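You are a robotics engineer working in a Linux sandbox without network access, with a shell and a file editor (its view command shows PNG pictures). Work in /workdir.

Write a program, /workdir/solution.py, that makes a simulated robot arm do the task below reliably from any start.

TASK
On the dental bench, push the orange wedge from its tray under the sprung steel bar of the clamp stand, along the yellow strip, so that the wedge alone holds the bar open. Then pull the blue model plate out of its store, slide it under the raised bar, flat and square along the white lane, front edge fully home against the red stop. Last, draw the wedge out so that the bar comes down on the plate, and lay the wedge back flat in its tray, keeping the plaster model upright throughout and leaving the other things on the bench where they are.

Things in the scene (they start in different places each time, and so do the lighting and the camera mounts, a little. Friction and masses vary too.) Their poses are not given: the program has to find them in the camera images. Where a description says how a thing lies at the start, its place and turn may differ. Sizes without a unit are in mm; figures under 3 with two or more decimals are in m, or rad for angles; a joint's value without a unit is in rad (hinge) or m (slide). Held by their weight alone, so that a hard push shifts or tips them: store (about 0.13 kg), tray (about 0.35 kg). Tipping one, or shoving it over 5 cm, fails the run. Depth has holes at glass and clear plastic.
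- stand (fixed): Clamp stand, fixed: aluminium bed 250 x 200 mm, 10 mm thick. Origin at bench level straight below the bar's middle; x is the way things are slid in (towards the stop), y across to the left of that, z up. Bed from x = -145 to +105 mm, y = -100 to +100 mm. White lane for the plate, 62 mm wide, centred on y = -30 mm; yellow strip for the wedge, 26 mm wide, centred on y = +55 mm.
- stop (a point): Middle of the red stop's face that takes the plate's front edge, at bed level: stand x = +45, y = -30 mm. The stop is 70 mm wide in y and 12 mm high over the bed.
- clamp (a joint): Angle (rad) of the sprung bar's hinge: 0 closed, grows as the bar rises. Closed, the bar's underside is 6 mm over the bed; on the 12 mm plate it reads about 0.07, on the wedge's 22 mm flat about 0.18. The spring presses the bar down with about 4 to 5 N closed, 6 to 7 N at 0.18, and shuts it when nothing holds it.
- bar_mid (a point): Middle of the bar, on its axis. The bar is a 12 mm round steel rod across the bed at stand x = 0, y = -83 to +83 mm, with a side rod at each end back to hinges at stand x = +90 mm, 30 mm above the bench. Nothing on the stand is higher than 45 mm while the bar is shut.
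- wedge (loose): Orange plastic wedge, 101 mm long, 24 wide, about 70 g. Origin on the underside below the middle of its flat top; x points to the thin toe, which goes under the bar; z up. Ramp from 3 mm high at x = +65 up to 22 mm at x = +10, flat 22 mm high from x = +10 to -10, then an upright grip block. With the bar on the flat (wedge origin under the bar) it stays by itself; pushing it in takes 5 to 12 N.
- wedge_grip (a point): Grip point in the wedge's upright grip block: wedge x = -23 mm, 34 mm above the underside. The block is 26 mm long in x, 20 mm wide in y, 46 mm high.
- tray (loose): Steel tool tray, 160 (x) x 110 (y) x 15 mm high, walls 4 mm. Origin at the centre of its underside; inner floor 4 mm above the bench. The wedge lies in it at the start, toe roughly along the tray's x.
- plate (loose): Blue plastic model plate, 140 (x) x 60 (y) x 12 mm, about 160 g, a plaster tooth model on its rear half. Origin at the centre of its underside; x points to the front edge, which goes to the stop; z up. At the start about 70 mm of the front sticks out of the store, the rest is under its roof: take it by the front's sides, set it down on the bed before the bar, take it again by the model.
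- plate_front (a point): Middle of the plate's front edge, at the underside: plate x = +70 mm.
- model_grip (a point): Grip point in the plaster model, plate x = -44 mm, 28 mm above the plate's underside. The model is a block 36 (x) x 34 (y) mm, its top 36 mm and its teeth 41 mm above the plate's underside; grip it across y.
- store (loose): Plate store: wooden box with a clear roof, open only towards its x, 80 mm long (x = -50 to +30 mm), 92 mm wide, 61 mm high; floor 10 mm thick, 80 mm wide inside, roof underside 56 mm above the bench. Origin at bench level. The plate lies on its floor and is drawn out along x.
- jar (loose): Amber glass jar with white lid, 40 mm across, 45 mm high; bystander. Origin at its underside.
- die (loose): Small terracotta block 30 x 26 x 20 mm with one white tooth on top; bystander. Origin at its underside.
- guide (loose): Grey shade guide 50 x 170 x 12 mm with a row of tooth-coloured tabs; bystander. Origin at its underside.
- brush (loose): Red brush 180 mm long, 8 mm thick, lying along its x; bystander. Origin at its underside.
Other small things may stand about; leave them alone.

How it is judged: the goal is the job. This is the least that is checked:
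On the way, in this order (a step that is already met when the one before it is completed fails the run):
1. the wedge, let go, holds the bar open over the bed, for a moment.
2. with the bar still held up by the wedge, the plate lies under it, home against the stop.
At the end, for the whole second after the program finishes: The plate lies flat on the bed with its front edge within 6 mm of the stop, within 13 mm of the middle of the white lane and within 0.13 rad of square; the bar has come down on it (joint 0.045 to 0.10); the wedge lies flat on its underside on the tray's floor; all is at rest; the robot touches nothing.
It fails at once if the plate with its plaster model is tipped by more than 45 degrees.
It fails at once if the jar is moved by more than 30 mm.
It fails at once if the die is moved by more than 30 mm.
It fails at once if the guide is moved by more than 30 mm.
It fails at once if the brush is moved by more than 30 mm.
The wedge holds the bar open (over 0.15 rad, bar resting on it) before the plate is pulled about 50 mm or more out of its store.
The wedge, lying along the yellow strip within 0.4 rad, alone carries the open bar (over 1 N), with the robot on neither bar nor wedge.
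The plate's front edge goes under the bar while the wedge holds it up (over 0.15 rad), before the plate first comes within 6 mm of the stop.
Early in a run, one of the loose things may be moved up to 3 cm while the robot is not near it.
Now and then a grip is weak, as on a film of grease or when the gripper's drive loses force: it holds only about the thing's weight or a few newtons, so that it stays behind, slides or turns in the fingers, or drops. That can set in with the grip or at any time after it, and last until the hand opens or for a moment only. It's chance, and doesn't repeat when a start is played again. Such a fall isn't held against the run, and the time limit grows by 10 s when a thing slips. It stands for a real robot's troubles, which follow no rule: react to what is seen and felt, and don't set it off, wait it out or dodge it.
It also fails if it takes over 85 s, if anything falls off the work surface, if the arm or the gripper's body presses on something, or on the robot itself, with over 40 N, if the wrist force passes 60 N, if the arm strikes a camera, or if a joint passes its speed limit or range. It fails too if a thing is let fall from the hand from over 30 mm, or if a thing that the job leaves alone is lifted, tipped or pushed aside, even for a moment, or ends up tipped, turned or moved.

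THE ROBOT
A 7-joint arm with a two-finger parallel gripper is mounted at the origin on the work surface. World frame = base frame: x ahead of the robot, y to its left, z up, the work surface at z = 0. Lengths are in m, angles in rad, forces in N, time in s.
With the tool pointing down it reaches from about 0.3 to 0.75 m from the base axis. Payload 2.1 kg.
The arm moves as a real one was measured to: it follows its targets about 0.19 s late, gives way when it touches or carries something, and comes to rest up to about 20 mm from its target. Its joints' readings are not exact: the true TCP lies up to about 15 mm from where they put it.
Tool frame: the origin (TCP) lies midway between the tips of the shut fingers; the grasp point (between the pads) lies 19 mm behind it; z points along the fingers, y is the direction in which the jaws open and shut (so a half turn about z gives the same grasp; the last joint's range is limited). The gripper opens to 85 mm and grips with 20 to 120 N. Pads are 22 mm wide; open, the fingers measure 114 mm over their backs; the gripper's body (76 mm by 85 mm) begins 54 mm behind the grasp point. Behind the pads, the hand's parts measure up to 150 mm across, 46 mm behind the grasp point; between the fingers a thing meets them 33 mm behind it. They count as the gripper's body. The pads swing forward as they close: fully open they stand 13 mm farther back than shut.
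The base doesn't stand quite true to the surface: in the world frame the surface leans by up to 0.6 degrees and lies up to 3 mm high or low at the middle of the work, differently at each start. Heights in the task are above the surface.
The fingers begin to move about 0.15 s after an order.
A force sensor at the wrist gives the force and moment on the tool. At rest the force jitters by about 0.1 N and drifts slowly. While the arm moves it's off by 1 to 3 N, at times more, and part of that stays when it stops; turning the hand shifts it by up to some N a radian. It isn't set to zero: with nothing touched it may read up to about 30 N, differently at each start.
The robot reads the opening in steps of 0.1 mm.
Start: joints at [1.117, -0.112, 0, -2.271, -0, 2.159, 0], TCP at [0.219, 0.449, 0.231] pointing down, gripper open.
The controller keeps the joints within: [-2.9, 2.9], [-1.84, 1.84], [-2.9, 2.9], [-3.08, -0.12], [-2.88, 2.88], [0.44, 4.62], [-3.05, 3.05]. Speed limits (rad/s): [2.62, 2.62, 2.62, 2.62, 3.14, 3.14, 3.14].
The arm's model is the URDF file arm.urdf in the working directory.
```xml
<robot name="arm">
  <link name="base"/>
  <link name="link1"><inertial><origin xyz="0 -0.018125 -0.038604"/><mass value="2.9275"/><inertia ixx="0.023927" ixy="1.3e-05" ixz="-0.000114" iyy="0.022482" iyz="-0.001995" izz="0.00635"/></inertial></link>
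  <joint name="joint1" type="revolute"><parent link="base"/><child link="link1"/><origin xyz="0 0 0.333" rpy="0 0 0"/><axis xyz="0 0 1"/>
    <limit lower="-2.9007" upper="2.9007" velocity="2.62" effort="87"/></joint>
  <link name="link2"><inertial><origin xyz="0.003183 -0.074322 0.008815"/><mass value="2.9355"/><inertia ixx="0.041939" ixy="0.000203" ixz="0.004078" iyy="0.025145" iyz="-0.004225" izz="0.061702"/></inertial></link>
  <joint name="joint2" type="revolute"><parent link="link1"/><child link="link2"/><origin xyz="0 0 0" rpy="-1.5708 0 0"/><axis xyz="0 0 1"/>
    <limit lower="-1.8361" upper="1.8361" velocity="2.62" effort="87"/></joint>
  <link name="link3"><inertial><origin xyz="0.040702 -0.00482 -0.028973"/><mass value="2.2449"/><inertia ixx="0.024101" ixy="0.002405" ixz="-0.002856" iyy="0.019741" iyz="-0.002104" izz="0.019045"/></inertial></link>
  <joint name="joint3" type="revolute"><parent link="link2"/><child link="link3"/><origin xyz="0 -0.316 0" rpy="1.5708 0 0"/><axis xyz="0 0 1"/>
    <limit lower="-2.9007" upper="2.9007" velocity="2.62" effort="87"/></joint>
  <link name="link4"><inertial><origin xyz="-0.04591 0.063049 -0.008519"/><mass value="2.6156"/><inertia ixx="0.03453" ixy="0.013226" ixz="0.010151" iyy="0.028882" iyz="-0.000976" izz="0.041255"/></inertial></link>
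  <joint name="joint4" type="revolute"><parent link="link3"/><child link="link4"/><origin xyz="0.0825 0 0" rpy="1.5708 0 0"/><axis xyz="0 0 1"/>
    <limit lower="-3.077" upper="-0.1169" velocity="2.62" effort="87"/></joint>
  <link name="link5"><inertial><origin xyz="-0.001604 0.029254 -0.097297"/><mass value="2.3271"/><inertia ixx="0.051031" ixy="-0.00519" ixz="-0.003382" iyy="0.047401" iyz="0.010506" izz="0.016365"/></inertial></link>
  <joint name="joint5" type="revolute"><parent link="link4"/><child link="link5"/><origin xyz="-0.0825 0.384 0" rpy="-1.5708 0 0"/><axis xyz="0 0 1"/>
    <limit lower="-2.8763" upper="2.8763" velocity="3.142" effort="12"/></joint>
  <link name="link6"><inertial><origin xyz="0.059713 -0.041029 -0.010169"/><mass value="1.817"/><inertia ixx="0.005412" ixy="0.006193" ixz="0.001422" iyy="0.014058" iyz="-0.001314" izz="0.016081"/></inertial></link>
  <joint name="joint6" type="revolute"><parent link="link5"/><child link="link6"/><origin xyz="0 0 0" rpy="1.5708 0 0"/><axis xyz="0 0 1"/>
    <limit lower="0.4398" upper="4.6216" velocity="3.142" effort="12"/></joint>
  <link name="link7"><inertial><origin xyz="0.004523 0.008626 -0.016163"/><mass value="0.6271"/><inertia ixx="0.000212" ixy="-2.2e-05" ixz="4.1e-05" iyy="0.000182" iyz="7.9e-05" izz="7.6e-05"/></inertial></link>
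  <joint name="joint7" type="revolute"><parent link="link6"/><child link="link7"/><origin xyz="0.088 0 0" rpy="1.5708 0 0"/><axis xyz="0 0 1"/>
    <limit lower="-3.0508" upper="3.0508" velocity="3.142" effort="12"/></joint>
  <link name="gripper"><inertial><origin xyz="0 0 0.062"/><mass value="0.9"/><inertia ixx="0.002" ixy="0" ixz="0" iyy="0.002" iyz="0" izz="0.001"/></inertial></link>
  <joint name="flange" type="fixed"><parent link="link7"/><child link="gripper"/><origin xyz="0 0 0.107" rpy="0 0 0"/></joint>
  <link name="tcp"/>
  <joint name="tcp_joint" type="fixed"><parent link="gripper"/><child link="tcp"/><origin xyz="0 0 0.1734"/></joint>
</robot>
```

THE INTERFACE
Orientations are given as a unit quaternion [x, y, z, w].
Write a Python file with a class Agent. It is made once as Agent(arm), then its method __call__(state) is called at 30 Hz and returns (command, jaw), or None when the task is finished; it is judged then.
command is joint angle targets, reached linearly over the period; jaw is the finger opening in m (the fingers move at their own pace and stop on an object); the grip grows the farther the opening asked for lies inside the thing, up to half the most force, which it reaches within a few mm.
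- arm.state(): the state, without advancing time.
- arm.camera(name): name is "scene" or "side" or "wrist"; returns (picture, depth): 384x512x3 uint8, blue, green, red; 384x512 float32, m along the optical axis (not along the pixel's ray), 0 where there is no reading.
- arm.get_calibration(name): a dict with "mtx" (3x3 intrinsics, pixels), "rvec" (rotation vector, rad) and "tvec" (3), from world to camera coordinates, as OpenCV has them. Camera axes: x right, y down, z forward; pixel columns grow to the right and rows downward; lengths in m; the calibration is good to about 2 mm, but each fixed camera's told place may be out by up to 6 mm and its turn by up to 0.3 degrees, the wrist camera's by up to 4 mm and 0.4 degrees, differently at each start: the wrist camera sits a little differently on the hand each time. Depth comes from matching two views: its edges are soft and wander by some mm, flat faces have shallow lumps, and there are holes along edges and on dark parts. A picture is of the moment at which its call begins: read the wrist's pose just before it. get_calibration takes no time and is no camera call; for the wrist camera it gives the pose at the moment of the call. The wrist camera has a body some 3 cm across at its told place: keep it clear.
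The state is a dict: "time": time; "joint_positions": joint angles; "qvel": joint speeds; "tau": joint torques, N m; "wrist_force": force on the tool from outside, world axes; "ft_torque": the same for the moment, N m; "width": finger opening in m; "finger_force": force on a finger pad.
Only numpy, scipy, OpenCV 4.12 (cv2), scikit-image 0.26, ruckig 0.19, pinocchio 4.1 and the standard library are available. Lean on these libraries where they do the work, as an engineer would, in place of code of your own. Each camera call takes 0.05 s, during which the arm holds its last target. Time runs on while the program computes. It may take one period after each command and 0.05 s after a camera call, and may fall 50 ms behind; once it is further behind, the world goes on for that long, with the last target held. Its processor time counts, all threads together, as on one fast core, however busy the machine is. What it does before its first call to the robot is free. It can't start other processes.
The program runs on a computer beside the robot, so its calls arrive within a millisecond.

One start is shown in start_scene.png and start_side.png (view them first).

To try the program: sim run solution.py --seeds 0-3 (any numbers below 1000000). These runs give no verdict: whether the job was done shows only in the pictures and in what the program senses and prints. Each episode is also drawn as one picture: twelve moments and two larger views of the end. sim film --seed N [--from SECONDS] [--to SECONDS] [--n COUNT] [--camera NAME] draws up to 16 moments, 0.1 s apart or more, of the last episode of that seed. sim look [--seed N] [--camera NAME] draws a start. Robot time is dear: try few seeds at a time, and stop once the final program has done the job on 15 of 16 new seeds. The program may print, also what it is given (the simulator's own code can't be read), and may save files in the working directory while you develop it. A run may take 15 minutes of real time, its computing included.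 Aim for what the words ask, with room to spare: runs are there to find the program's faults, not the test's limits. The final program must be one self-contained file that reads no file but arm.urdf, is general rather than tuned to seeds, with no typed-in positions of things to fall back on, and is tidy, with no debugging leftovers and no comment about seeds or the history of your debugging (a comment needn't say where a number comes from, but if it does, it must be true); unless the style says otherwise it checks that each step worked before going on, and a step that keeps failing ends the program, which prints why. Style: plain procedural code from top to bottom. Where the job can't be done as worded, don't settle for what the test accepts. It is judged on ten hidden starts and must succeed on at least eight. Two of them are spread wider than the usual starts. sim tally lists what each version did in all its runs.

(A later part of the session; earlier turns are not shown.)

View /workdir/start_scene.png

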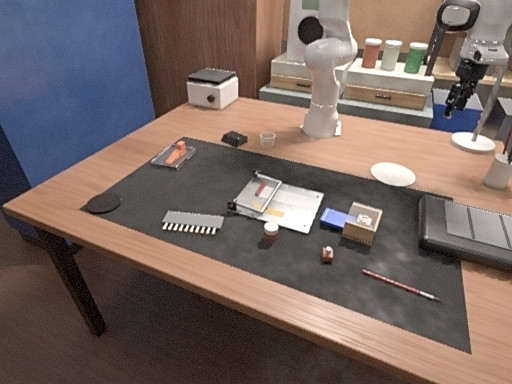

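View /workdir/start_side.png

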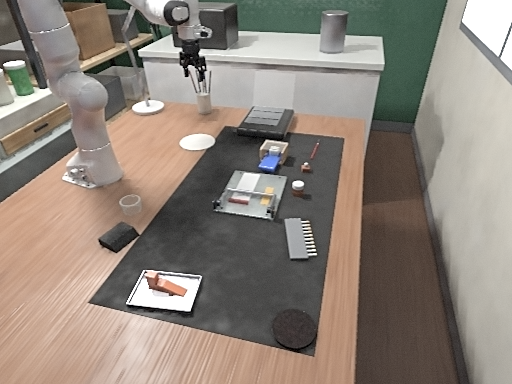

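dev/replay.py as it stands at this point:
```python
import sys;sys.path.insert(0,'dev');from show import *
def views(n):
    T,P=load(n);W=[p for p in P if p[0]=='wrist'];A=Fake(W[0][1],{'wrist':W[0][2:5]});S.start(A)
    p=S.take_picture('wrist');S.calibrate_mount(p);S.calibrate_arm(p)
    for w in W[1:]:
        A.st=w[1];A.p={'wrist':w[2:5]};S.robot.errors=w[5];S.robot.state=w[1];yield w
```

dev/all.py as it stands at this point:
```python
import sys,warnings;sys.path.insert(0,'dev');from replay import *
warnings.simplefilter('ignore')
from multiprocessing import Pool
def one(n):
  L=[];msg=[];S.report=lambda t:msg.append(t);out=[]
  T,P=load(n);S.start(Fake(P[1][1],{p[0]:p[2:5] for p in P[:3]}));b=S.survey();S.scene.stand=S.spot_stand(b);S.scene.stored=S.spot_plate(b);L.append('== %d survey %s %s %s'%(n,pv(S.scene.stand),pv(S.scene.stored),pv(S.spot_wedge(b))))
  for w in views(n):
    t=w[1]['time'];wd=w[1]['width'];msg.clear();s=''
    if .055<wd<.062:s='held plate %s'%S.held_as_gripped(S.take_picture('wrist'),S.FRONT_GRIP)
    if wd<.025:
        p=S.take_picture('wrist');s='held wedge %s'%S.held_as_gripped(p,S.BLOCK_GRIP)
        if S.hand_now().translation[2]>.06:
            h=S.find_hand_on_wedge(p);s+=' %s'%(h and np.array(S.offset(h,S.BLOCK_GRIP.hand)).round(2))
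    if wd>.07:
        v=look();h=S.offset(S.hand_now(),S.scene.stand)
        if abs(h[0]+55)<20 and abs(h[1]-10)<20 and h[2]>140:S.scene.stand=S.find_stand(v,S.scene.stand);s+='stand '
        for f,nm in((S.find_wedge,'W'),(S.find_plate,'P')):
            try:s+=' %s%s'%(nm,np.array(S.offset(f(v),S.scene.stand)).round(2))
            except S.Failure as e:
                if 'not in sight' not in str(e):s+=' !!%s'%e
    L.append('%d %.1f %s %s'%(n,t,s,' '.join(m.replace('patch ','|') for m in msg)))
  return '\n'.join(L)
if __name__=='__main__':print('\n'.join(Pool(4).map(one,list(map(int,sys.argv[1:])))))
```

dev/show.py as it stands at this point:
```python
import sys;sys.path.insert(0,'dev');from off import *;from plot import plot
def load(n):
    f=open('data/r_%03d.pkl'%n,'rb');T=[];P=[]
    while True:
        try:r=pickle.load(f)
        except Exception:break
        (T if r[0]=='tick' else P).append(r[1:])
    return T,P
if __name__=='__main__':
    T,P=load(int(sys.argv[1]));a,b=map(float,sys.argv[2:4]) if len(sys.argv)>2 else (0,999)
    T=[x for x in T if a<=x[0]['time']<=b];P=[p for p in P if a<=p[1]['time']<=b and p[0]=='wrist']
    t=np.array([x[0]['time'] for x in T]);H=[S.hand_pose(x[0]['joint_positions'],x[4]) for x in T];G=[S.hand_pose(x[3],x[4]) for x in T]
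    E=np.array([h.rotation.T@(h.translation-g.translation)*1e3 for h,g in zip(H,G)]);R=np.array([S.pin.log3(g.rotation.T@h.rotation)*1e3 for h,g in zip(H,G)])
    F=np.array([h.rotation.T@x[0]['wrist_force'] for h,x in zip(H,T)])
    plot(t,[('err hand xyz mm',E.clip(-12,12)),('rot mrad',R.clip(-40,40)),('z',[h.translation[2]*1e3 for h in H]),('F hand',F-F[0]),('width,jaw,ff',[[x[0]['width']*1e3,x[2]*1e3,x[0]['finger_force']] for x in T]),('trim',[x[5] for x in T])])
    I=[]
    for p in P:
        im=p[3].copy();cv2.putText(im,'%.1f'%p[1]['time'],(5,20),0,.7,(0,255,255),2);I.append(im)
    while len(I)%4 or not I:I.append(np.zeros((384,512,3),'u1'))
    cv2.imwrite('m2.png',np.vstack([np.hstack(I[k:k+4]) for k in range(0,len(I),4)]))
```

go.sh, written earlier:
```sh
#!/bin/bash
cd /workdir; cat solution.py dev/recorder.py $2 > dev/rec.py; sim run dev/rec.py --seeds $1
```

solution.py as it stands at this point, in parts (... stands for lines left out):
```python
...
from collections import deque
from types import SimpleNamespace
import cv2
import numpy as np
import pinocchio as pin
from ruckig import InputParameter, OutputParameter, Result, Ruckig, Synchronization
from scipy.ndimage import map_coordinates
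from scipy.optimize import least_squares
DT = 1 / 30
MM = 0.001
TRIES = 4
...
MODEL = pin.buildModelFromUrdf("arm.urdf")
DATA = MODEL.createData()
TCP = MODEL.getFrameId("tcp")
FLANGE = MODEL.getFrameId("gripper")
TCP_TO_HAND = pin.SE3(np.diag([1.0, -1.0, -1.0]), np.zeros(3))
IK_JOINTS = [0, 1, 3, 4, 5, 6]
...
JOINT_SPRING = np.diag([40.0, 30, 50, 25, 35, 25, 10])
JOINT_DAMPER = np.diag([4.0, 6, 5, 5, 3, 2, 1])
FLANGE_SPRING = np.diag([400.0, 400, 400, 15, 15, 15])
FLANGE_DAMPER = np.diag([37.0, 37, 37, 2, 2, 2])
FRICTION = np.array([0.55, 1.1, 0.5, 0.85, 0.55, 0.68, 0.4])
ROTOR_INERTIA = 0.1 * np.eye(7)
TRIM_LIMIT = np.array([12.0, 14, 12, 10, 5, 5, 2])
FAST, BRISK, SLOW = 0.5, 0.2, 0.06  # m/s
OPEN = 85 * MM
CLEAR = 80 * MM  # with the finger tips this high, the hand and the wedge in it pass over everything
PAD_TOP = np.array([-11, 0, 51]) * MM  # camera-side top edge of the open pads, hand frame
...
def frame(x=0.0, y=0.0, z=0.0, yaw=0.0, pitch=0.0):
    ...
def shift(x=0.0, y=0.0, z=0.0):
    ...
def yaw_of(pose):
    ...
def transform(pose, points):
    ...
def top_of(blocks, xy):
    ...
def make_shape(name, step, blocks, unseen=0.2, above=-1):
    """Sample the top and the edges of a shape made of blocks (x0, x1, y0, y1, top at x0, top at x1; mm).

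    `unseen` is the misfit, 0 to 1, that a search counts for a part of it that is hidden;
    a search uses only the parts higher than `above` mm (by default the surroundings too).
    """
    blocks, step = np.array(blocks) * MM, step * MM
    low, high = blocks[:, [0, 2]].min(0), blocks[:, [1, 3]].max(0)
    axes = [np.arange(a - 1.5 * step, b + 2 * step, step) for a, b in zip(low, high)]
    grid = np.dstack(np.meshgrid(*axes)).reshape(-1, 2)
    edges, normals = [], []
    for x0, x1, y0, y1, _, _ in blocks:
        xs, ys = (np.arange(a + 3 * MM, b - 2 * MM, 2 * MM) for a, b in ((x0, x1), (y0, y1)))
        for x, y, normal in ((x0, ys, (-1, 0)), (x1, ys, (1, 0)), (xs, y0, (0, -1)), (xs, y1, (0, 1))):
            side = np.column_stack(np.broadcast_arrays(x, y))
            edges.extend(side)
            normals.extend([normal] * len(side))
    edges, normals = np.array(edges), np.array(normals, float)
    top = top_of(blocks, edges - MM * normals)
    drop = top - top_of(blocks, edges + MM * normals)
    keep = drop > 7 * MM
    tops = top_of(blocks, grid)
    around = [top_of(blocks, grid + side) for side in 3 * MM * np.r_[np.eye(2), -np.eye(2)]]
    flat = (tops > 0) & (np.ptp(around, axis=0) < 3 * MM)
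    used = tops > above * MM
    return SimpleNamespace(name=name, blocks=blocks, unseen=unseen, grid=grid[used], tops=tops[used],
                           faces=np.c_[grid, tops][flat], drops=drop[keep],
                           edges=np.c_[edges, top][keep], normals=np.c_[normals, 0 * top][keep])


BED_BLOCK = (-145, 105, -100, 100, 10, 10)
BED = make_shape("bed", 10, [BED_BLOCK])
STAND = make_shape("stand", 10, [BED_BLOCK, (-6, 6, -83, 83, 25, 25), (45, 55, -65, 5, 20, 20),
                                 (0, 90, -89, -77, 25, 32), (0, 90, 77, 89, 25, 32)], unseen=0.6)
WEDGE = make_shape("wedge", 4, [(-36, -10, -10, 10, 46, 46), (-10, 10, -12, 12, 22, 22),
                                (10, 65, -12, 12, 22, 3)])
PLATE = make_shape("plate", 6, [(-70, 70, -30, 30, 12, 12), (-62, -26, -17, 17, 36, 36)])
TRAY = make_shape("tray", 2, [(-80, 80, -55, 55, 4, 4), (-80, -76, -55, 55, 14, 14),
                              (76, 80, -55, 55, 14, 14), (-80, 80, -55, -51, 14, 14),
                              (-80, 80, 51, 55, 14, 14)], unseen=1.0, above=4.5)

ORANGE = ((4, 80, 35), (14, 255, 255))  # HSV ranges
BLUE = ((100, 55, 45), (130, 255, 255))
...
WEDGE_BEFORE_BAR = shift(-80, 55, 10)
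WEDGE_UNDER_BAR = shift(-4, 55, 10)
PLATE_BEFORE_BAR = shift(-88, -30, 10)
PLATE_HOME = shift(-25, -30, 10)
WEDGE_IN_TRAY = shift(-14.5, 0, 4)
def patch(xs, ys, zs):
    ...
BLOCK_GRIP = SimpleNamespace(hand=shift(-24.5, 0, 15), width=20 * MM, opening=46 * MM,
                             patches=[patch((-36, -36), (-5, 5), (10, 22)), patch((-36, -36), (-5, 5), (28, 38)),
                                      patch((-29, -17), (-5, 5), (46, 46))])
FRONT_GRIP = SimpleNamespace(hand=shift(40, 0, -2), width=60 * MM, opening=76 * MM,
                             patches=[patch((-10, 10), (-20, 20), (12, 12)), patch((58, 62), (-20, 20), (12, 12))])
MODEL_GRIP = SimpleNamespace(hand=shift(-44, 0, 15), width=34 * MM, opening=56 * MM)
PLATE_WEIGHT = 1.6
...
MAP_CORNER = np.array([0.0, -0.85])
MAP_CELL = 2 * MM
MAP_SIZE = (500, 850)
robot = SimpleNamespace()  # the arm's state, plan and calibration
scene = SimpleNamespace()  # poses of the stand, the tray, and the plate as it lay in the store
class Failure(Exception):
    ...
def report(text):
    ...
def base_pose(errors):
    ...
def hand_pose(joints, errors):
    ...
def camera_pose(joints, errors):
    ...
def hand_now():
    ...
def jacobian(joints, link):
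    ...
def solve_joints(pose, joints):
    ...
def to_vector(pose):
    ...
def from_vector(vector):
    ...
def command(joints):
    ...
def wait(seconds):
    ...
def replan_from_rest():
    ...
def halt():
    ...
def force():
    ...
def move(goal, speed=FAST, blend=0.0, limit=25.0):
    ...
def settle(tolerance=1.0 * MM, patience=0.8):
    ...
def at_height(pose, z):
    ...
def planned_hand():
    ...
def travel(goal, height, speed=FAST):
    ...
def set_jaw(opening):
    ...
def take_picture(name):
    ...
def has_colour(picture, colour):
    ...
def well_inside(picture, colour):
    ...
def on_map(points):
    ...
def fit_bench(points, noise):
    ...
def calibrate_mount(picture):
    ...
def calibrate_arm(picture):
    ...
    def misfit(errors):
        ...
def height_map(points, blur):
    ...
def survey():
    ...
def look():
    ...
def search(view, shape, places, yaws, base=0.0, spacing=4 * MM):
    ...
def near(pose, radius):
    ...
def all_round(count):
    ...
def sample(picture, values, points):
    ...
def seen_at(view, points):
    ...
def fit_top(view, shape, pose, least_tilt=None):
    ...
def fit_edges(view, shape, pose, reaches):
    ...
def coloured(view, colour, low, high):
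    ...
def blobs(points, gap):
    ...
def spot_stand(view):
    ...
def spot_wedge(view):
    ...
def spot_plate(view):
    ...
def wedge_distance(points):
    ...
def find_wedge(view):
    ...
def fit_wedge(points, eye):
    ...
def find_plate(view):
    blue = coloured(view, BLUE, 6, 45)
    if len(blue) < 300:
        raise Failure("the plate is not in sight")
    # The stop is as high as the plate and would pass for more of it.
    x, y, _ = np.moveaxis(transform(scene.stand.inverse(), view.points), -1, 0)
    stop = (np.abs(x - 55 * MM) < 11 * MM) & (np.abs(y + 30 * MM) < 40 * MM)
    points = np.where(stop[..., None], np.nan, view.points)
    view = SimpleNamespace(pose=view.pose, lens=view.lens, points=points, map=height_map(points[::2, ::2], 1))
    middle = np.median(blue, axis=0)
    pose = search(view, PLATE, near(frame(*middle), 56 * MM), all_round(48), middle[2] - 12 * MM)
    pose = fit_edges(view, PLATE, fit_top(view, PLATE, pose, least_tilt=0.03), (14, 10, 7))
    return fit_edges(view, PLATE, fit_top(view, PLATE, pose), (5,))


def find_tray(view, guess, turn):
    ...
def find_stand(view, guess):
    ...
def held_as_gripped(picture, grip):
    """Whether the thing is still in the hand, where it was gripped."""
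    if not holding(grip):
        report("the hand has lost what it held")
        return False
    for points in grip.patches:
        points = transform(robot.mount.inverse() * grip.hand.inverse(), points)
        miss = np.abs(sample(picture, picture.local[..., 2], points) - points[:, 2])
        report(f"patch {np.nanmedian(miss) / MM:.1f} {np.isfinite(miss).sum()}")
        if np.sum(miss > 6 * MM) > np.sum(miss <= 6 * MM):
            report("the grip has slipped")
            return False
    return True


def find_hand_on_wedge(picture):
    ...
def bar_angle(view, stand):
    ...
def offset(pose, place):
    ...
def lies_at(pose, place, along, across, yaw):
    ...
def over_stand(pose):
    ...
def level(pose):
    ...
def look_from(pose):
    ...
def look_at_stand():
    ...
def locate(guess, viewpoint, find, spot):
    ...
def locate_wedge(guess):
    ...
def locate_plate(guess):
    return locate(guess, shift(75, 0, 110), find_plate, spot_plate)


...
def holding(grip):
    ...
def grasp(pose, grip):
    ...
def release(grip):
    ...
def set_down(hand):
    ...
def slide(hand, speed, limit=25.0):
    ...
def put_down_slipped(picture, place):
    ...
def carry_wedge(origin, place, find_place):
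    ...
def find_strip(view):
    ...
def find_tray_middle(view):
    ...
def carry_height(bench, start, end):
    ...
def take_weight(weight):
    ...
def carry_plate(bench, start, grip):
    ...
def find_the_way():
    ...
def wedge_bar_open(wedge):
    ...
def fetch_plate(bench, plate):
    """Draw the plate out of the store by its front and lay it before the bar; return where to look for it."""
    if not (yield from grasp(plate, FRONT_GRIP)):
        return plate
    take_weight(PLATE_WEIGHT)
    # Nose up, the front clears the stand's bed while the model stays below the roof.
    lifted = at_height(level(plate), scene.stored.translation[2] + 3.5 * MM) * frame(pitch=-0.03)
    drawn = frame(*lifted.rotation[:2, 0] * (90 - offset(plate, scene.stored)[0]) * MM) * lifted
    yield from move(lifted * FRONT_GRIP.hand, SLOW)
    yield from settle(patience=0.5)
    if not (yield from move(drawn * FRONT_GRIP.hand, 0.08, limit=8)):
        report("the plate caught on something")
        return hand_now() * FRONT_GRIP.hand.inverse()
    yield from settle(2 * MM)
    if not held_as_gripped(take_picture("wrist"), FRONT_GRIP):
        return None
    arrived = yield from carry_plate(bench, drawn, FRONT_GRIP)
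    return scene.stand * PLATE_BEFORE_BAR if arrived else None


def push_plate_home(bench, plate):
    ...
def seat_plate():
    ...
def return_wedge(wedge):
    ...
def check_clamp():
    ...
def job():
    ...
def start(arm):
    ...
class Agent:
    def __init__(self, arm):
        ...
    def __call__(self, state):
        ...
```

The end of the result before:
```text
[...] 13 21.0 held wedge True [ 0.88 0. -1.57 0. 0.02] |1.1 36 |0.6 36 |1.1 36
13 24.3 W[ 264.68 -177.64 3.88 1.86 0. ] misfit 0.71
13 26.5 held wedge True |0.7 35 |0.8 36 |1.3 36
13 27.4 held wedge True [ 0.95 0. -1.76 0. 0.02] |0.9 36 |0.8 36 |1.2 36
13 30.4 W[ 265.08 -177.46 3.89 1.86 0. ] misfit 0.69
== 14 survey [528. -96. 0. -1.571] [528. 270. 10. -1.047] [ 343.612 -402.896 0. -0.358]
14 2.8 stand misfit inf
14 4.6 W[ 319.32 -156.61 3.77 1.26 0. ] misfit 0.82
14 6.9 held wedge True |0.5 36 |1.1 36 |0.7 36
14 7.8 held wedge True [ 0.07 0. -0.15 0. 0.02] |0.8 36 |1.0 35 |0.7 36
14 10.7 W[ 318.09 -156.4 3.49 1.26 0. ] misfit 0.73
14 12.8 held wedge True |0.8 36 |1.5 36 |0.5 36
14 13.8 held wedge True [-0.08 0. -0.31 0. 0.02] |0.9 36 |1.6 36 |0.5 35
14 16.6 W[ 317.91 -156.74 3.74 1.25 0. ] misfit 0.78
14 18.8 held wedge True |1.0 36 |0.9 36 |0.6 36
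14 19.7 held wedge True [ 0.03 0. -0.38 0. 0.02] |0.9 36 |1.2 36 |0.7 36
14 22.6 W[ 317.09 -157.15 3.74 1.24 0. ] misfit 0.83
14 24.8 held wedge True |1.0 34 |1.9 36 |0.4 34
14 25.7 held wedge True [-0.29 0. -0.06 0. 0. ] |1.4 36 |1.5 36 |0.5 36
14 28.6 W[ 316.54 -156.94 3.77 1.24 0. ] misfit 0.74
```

```bash
cd /workdir; cat > dev/t9.py <<'E'
import sys,warnings;sys.path.insert(0,'dev');from replay import *
out=[];real=S.search
for n,ts in((12,(35,38)),(4,(23,24))):
  T,P=load(n);S.start(Fake(P[1][1],{p[0]:p[2:5] for p in P[:3]}));b=S.survey();S.scene.stand=S.spot_stand(b)
  for w in views(n):
    if ts[0]<w[1]['time']<ts[1]:
        v=look();im=w[3].copy()
        def spy(*a,**k):
            p=real(*a,**k);draw(im,v.pose,v.lens,S.PLATE,p);return p
        S.search=spy
        try:draw(im,v.pose,v.lens,S.PLATE,S.find_plate(v),(0,0,255))
        except S.Failure as e:print(e)
        S.search=real;out.append(im)
cv2.imwrite('m.png',np.hstack(out))
E
python3 dev/t9.py
```

View /workdir/m.png

```text
too little of the plate is in sight
too little of the plate is in sight
too little of the plate is in sight
too little of the plate is in sight
```

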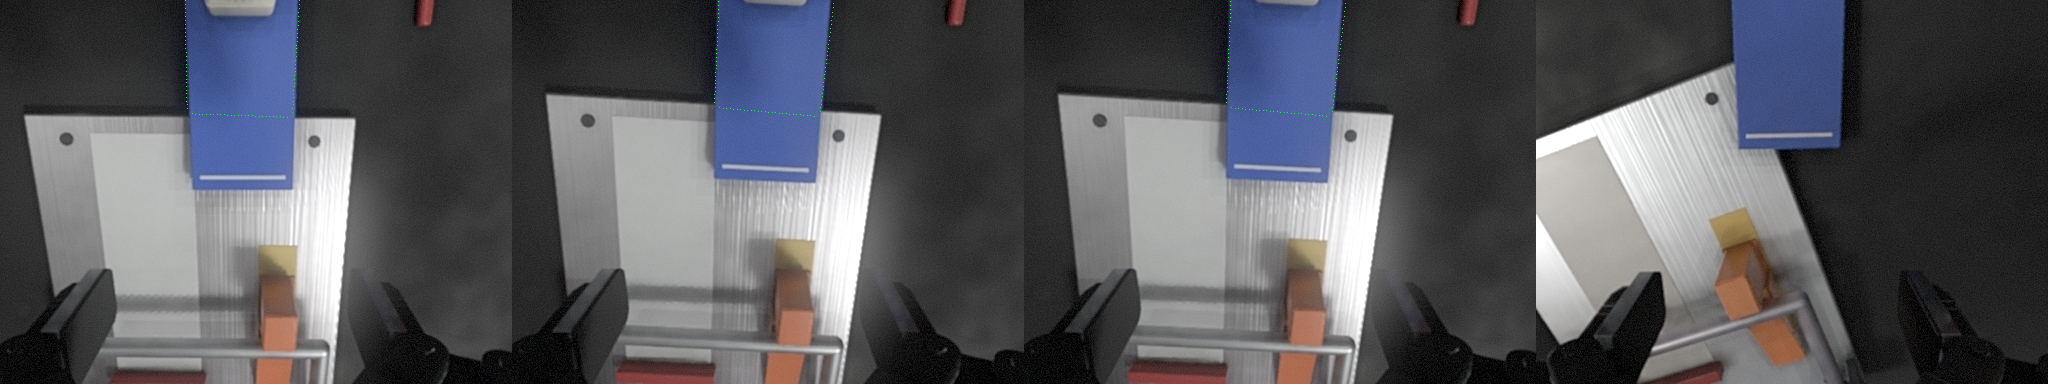

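```bash
cd /workdir; python3 - <<'E'
exec(open('dev/ed.py').read())
between("    view = SimpleNamespace(pose=view.pose, lens","    pose = fit_edges(view, PLATE, fit_top(view, PLATE, pose, least",'''    # For the search, sort what is seen into below the plate's top, level with it, and above it.
    middle = np.median(blue, axis=0)
    x, y, z = (blue[::10] - middle).T
    slope = least_squares(lambda s: (s[0] * x + s[1] * y + s[2] - z) / MM, np.zeros(3), loss="cauchy").x
    rise = (points[::2, ::2] - middle) @ (-slope[0], -slope[1], 1) - slope[2]
    heights = np.select([rise < -5 * MM, rise < 12 * MM], [0, 12 * MM], 36 * MM)
    view = SimpleNamespace(pose=view.pose, lens=view.lens, points=points,
                           map=height_map(np.dstack([points[::2, ::2, :2], heights]), 1))
    pose = search(view, PLATE, near(frame(*middle), 56 * MM), all_round(48))
    pose = at_height(pose, middle[2] + slope @ (*(pose.translation - middle)[:2], 1) - 12 * MM)
''')
rep("(-62, -26, -17, 17, 36, 36)])","(-62, -26, -17, 17, 36, 36)], unseen=0.3)")
rep("shift(75, 0, 110)","shift(40, 0, 130)")
rep('''FRONT_GRIP):
        return None
    arrived''','''FRONT_GRIP):
        return pin.SE3.Interpolate(plate, drawn, 0.5)
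    arrived''')
rep("np.sum(miss > 6 * MM) > np.sum(miss <= 6 * MM)","np.sum(miss > 7 * MM) > np.sum(miss <= 7 * MM)")
save()
E
python3 dev/t9.py; OMP_NUM_THREADS=1 python3 dev/all.py 2 3 4 5 6 7 9 10 11 12 | sed 's/  */ /g' | grep -E "P\[|!!|=="
```

View /workdir/m.png

```text
== 2 survey [480. -84. 0. -1.833] [654. 186. 10. -2.094] [ 474.221 -440.701 0. -0.098]
2 16.5 P[-296.44 100.43 9.71 -0.01 0. ] misfit inf
2 25.8 stand W[ 0.02 54.58 9.69 0.01 0. ] P[-85.39 -31.81 10. 0.02 0. ] misfit 0.77
2 32.6 stand W[-0.61 55.39 9.62 -0. 0. ] P[-25.1 -28.64 9.94 0.01 0. ] misfit 0.79
== 3 survey [480. -72. 0. -1.44] [546. 264. 10. -1.571] [ 428.642 -403.191 0. -0.061]
3 16.3 P[-329.26 112.41 9.93 -0.15 0. ] misfit inf
3 23.8 P[-246.62 99.44 -0.2 -0.13 0. ] misfit inf
3 32.5 stand W[ 0.07 53.67 9.97 -0. 0. ] P[-24.86 -29.39 9.91 -0.01 0. ] misfit 0.67
3 38.5 stand W[-73.58 56.35 9.57 0.01 0. ] P[-25.45 -29.19 10.02 -0.01 0. ] misfit 0.81
3 49.0 stand P[-25.53 -29.46 9.94 -0.01 0. ] misfit inf
== 4 survey [480. -36. 0. -1.571] [648. 186. 10. -1.92] [ 525.742 -280.462 0. 0.223]
4 2.9 stand P[-229.05 159.51 9.45 -0.37 0. ] misfit inf
4 15.1 stand W[ 0.24 53.84 9.44 0. 0. ] !!too little of the plate is in sight misfit 0.70
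4 16.6 P[-230.74 158.08 9.68 -0.35 0. ] misfit inf
4 23.7 W[-1.36 54.38 9.77 -0.01 0. ] P[-153.57 130.32 5.73 -0.34 0.13] misfit 0.64
4 32.2 stand W[-0.62 53.68 9.81 0. 0. ] P[-24.74 -26.86 9.87 0. 0. ] misfit 0.72
4 44.6 stand P[-24.66 -26.7 9.95 0. 0. ] misfit inf
== 5 survey [528. 36. 0. -1.702] [558. 294. 10. -1.745] [ 438.99 -295.324 0. 0.183]
5 16.5 P[-247.37 11.74 9.87 -0.41 0. ] misfit inf
5 23.0 stand W[-0.12 53.04 9.7 0.01 0. ] P[-168.7 -23.36 7.35 -0.41 0.1 ] misfit 0.79
5 32.8 stand W[ 0.52 52.51 9.88 0.02 0. ] P[-25.11 -30.77 9.91 -0.04 0. ] misfit 0.68
5 41.1 stand W[ 0.19 52.75 9.52 0.02 0. ] P[-27.34 -27.22 9.82 0.01 0. ] misfit 0.68
5 47.6 stand W[ 0.31 52.38 9.69 0.01 0. ] P[-23.63 -27.69 9.84 0. 0. ] misfit 0.77
5 60.1 stand P[-24.14 -27.87 9.93 0. 0. ] misfit inf
== 6 survey [504. -48. 0. -1.702] [498. 288. 10. -0.873] [ 517.73 -336.686 0. 3.006]
6 16.4 P[-332.11 -47.4 10.15 0.56 0. ] misfit inf
6 23.1 P[-267.8 -10.04 -0.04 0.59 0. ] misfit inf
6 31.5 stand W[ 0.14 53.36 10.07 0. 0. ] P[-24.95 -30.18 9.92 0.01 0. ] misfit 0.65
6 43.9 stand P[-25.32 -30.18 10.09 0.01 0. ] misfit inf
== 7 survey [552. -12. 0. -1.702] [492. 252. 10. -1.571] [ 516.195 -279.391 0. -0.045]
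7 16.4 P[-241.86 -91.06 9.74 0.11 0. ] misfit inf
7 25.3 stand W[ 0.41 54.04 9.89 -0.01 0. ] P[-84.1 -29.63 9.82 -0.01 0. ] misfit 0.63
7 33.1 stand W[ 0.3 54.05 9.77 -0. 0. ] P[-24.49 -29.63 9.97 0. 0. ] misfit 0.51
== 9 survey [528. -72. 0. -1.702] [516. 204. 10. -1.222] [ 502.458 -358.375 0. -2.863]
9 6.5 !!too little of the plate is in sight misfit inf
9 7.4 !!too little of the plate is in sight misfit inf
9 8.0 !!too little of the plate is in sight misfit inf
== 10 survey [ 396. -180. 0. -1.833] [408. 258. 10. -1.92] [ 605.729 -350.893 0. 0.22 ]
10 18.1 P[-418.22 -77.96 9.81 -0.31 0. ] misfit inf
10 27.4 stand W[-1.87 53.37 9.73 -0.02 0. ] P[-83.73 -30.36 9.7 -0. 0. ] misfit 0.79
10 33.7 stand W[-1.73 53.4 9.83 -0.02 0. ] P[-24.86 -29.14 9.94 0.01 0. ] misfit 0.86
10 46.1 stand P[-24.75 -28.95 9.98 0.01 0. ] misfit inf
== 11 survey [588. -60. 0. -1.44] [420. 210. 10. -1.92] [ 565.581 -341.266 0. 0.148]
11 17.2 P[-290.45 -118.48 10.04 -0.46 0. ] misfit inf
11 26.2 stand W[-0.64 53.98 9.77 -0.01 0. ] P[-83.12 -30.67 9.77 -0.01 0. ] misfit 0.58
11 33.3 stand W[-0.18 53.74 9.61 -0.01 0. ] P[-25.72 -29.83 9.8 0. 0. ] misfit 0.58
== 12 survey [528. 48. 0. -1.833] [612. 276. 10. -1.745] [ 455.424 -492.675 0. 0.426]
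12 3.1 stand P[-200.5 -8.64 15.39 1.58 0.27] misfit inf
12 29.9 P[-239.77 30.03 9.9 0.02 0. ] misfit inf
12 35.9 W[-1.77 53.96 9.93 -0. 0. ] P[-171.17 30.7 7.14 0.02 0.1 ] misfit 0.59
12 36.7 W[-1.49 53.9 9.79 -0.01 0. ] P[-171.42 30.68 7.02 0.01 0.1 ] misfit 0.51
12 37.2 W[-1.52 54.12 10. -0.01 0. ] P[-171.35 30.64 7.18 0.01 0.1 ] misfit 0.50
```

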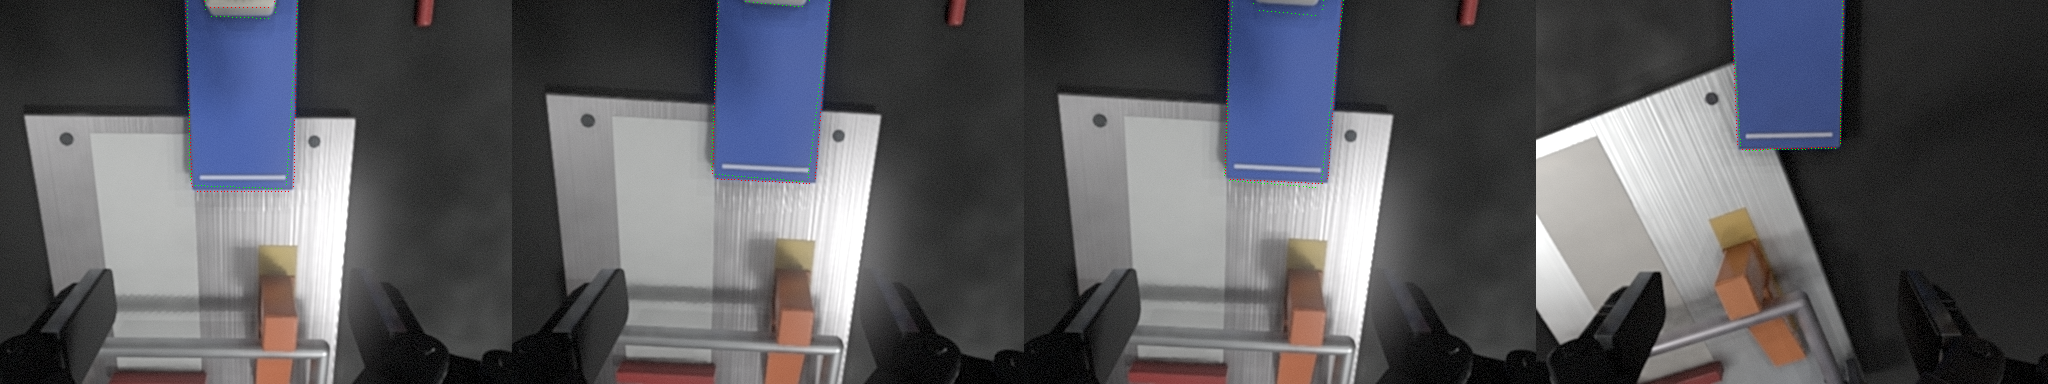

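```bash
cd /workdir; cat > dev/f.sh <<'E'
grep -Ev "drawn|printed|patch [0-3]\.|misfit 0|carry height 18" $1 | sed 's/(forces.*limit)//'
E
dev/go.sh 10-17 > log2.txt; bash dev/f.sh log2.txt
```

```text
seed 10: stopped at 4.59 s: the force at the wrist passed 60 N (4.59 s, 0.17 s of it while the program computed)
  peaks : {'wrist_N': 90.06, 'joint_speed': 0.61}
    record 15
seed 11: ran (59.66 s, 0.88 s of it while the program computed)
  peaks : {'wrist_N': 9.03, 'joint_speed': 0.58}
    record 17
     16.4 s  wedge [2.62, -1.86, 0.05, -0.01, 0.0]
     16.4 s  the wedge holds the bar open at 0.17 rad
     22.9 s  carry height 40
     27.8 s  plate [-62.52, 0.71, -0.09, -0.01, 0.0]
     34.2 s  plate [0.24, 0.71, -0.02, 0.0, 0.0]
     34.2 s  the plate is home against the stop
     38.3 s  the hand has lost what it held
     40.1 s  wedge [-111.63, 188.45, 6.17, -1.98, 0.0]
     44.1 s  the hand has lost what it held
     45.9 s  wedge [-112.14, 188.21, 6.15, -1.98, 0.0]
     56.0 s  wedge [0.1, 0.2, -0.43, 0.01, 0.0]
     56.0 s  the wedge lies in its tray
     58.3 s  done: bar at 0.063 rad, plate -0.6 mm from the stop, 0.8 mm and -0.004 rad off the lane
seed 12: ran (47.1 s, 0.83 s of it while the program computed)
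  peaks : {'wrist_N': 8.05, 'joint_speed': 0.68}
    record 16
     15.0 s  wedge [4.33, -0.89, 0.05, -0.01, 0.0]
     15.0 s  the wedge holds the bar open at 0.17 rad
     25.6 s  plate [-61.84, 0.85, -0.21, -0.01, 0.0]
     33.6 s  plate [0.76, 0.54, -0.21, 0.0, 0.0]
     33.6 s  the plate is home against the stop
     43.6 s  wedge [0.44, 1.2, -0.55, 0.02, 0.0]
     43.6 s  the wedge lies in its tray
     45.7 s  done: bar at 0.062 rad, plate -0.4 mm from the stop, 0.4 mm and -0.001 rad off the lane
seed 13: ran (46.87 s, 0.88 s of it while the program computed)
  peaks : {'wrist_N': 6.97, 'joint_speed': 0.78}
    record 18
     15.0 s  wedge [3.68, -1.24, -0.15, -0.01, 0.0]
     15.0 s  the wedge holds the bar open at 0.17 rad
     25.4 s  plate [-62.85, 0.67, -0.29, 0.01, 0.0]
     32.7 s  plate [0.61, 0.21, -0.07, -0.0, 0.0]
     32.7 s  the plate is home against the stop
     43.4 s  wedge [-1.33, 1.22, -0.42, 0.02, 0.0]
     43.4 s  the wedge lies in its tray
     45.4 s  done: bar at 0.064 rad, plate -0.3 mm from the stop, 0.3 mm and -0.004 rad off the lane
seed 14: ran (46.84 s, 0.66 s of it while the program computed)
  peaks : {'wrist_N': 8.09, 'joint_speed': 0.7}
    record 19
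     15.3 s  wedge [4.29, -1.05, -0.3, 0.01, 0.0]
     15.3 s  the wedge holds the bar open at 0.17 rad
     25.9 s  plate [-62.23, -0.29, -0.26, -0.0, 0.0]
     33.7 s  plate [-0.12, -0.24, -0.21, 0.0, 0.0]
     33.7 s  the plate is home against the stop
     43.6 s  wedge [-0.66, 0.8, -0.4, -0.0, 0.0]
     43.6 s  the wedge lies in its tray
     45.4 s  done: bar at 0.061 rad, plate -0.1 mm from the stop, -0.3 mm and 0.000 rad off the lane
seed 15: ran (46.98 s, 0.66 s of it while the program computed)
  peaks : {'wrist_N': 6.75, 'joint_speed': 0.75}
    record 20
     15.8 s  wedge [3.5, -0.96, -0.17, -0.0, 0.0]
     15.8 s  the wedge holds the bar open at 0.17 rad
     25.8 s  plate [-62.53, -0.7, -0.25, -0.01, 0.0]
     33.1 s  plate [0.71, -0.07, -0.2, 0.0, 0.0]
     33.1 s  the plate is home against the stop
     43.3 s  wedge [-0.63, 1.03, -0.42, 0.02, 0.0]
     43.3 s  the wedge lies in its tray
     45.5 s  done: bar at 0.062 rad, plate -0.7 mm from the stop, -0.4 mm and -0.006 rad off the lane
seed 16: ran (46.61 s, 0.72 s of it while the program computed)
  peaks : {'wrist_N': 15.24, 'joint_speed': 0.72}
    record 21
     15.7 s  wedge [3.96, -0.6, 0.22, 0.01, 0.0]
     15.7 s  the wedge holds the bar open at 0.17 rad
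     25.7 s  plate [-63.33, -0.36, -0.32, 0.0, 0.0]
     32.7 s  plate [-0.25, 2.58, -0.15, 0.02, 0.0]
     32.7 s  the plate is home against the stop
     42.8 s  wedge [-0.15, -0.28, 0.04, -0.02, 0.0]
     42.8 s  the wedge lies in its tray
     45.1 s  done: bar at 0.062 rad, plate 0.7 mm from the stop, 2.2 mm and 0.011 rad off the lane
seed 17: ran (45.77 s, 0.68 s of it while the program computed)
  peaks : {'wrist_N': 14.42, 'joint_speed': 0.78}
    record 22
     14.9 s  wedge [2.61, -1.04, -0.38, -0.0, 0.0]
     14.9 s  the wedge holds the bar open at 0.17 rad
     25.4 s  plate [-62.77, 0.09, -0.44, -0.01, 0.0]
     32.7 s  plate [0.49, 1.53, -0.26, 0.0, 0.0]
     32.7 s  the plate is home against the stop
     42.5 s  wedge [-0.34, 0.34, -0.75, 0.01, 0.0]
     42.5 s  the wedge lies in its tray
     44.3 s  done: bar at 0.062 rad, plate -0.6 mm from the stop, 1.4 mm and -0.006 rad off the lane
8 run
```

```bash
cd /workdir; sim film --seed 10 --from 3.0 --to 4.6 --n 8; cat > dev/t10.py <<'E'
import sys;sys.path.insert(0,'dev');from replay import *
T,P=load(15)
for x in T[85::3]:
    h=S.hand_pose(x[0]['joint_positions'],x[4]);print('%.2f'%x[0]['time'],np.array(S.to_vector(h)),x[0]['joint_positions'],x[1][6].round(2),x[3][6].round(2),x[0]['wrist_force'].round(1))
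for n in (21,22,16,18,19,20):
    T,P=load(n);F=np.array([S.hand_pose(x[0]['joint_positions'],x[4]).rotation.T@x[0]['wrist_force'] for x in T]);t=np.array([x[0]['time'] for x in T])
    from scipy.ndimage import median_filter
    d=F-median_filter(F,(31,1));k=np.flatnonzero(np.linalg.norm(d,axis=1)>6);print(n,[(round(t[i],2),d[i].round().tolist()) for i in k])
E
python3 dev/t10.py; python3 dev/show.py 17 34 52
```

View /workdir/m.png

```text
picture: /workdir/pics/part_1_10.png
3.20 [ 0.545 -0.016  0.154  0.012  0.008 -1.707] [-0.035  0.108 -0.001 -2.201 -0.008  2.331  1.661] 1.71 1.67 [4.5 9.6 5.9]
3.30 [ 0.545 -0.015  0.154  0.012  0.008 -1.709] [-0.034  0.108 -0.001 -2.201 -0.008  2.331  1.664] 1.75 1.67 [3.8 8.8 5.6]
3.40 [ 0.545 -0.009  0.154  0.012  0.006 -1.71 ] [-0.022  0.109  0.    -2.199 -0.01   2.33   1.679] 1.79 1.68 [4.6 7.8 5.5]
3.50 [ 0.547  0.008  0.154  0.011  0.006 -1.707] [ 0.008  0.113  0.002 -2.192 -0.011  2.326  1.709] 1.86 1.71 [3.8 7.6 5.6]
3.60 [ 0.551  0.037  0.154  0.01   0.005 -1.701] [ 0.06   0.126  0.002 -2.175 -0.012  2.322  1.756] 1.92 1.75 [4.2 7.5 5.4]
3.70 [ 0.556  0.076  0.152  0.01   0.005 -1.692] [ 0.13   0.153  0.003 -2.142 -0.014  2.316  1.818] 1.99 1.82 [3.2 8.3 7.6]
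3.80 [ 0.562  0.124  0.15   0.009  0.005 -1.681] [ 0.21   0.193  0.003 -2.091 -0.015  2.304  1.888] 2.05 1.89 [4.4 7.7 7.4]
3.90 [ 0.568  0.174  0.148  0.008  0.005 -1.669] [ 0.29   0.246  0.003 -2.021 -0.015  2.286  1.956] 2.11 1.96 [4.4 9.3 6.5]
4.00 [ 0.573  0.224  0.146  0.007  0.005 -1.658] [ 0.366  0.308  0.003 -1.933 -0.016  2.261  2.022] 2.16 2.03 [ 5.  10.5  5.1]
4.10 [ 0.579  0.275  0.144  0.005  0.005 -1.647] [ 0.437  0.381  0.003 -1.828 -0.016  2.228  2.082] 2.21 2.09 [ 5.1 11.8  4.7]
4.20 [ 0.584  0.325  0.142  0.004  0.005 -1.637] [ 0.502  0.464  0.003 -1.702 -0.016  2.184  2.136] 2.25 2.14 [ 4.8 11.2  6.7]
4.30 [ 0.583  0.371  0.133 -0.016 -0.009 -1.626] [ 0.561  0.561  0.003 -1.562 -0.016  2.117  2.185] 2.29 2.19 [ 4.6 11.5 10.4]
4.40 [ 0.566  0.405  0.104 -0.074 -0.054 -1.615] [ 0.615  0.676  0.003 -1.432 -0.016  2.029  2.23 ] 2.31 2.23 [ 5.1 11.2 10.5]
4.50 [ 0.536  0.423  0.052 -0.165 -0.133 -1.596] [ 0.662  0.817  0.003 -1.312 -0.016  1.93   2.267] 2.33 2.27 [ 3.  10.8  7.7]
21 [(np.float64(11.37), [-1.0, -2.0, 9.0]), (np.float64(28.92), [1.0, -2.0, 9.0]), (np.float64(31.09), [-6.0, 2.0, -1.0]), (np.float64(35.02), [-1.0, 1.0, -6.0])]
22 [(np.float64(10.49), [-1.0, -2.0, 7.0]), (np.float64(10.52), [1.0, -2.0, 10.0]), (np.float64(27.85), [1.0, -2.0, 10.0])]
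16 [(np.float64(28.73), [2.0, -4.0, 15.0])]
18 [(np.float64(38.71), [1.0, -0.0, 6.0]), (np.float64(38.74), [1.0, 3.0, 8.0]), (np.float64(38.78), [4.0, 2.0, 8.0])]
19 []
20 [(np.float64(28.26), [2.0, -3.0, 12.0])]
```

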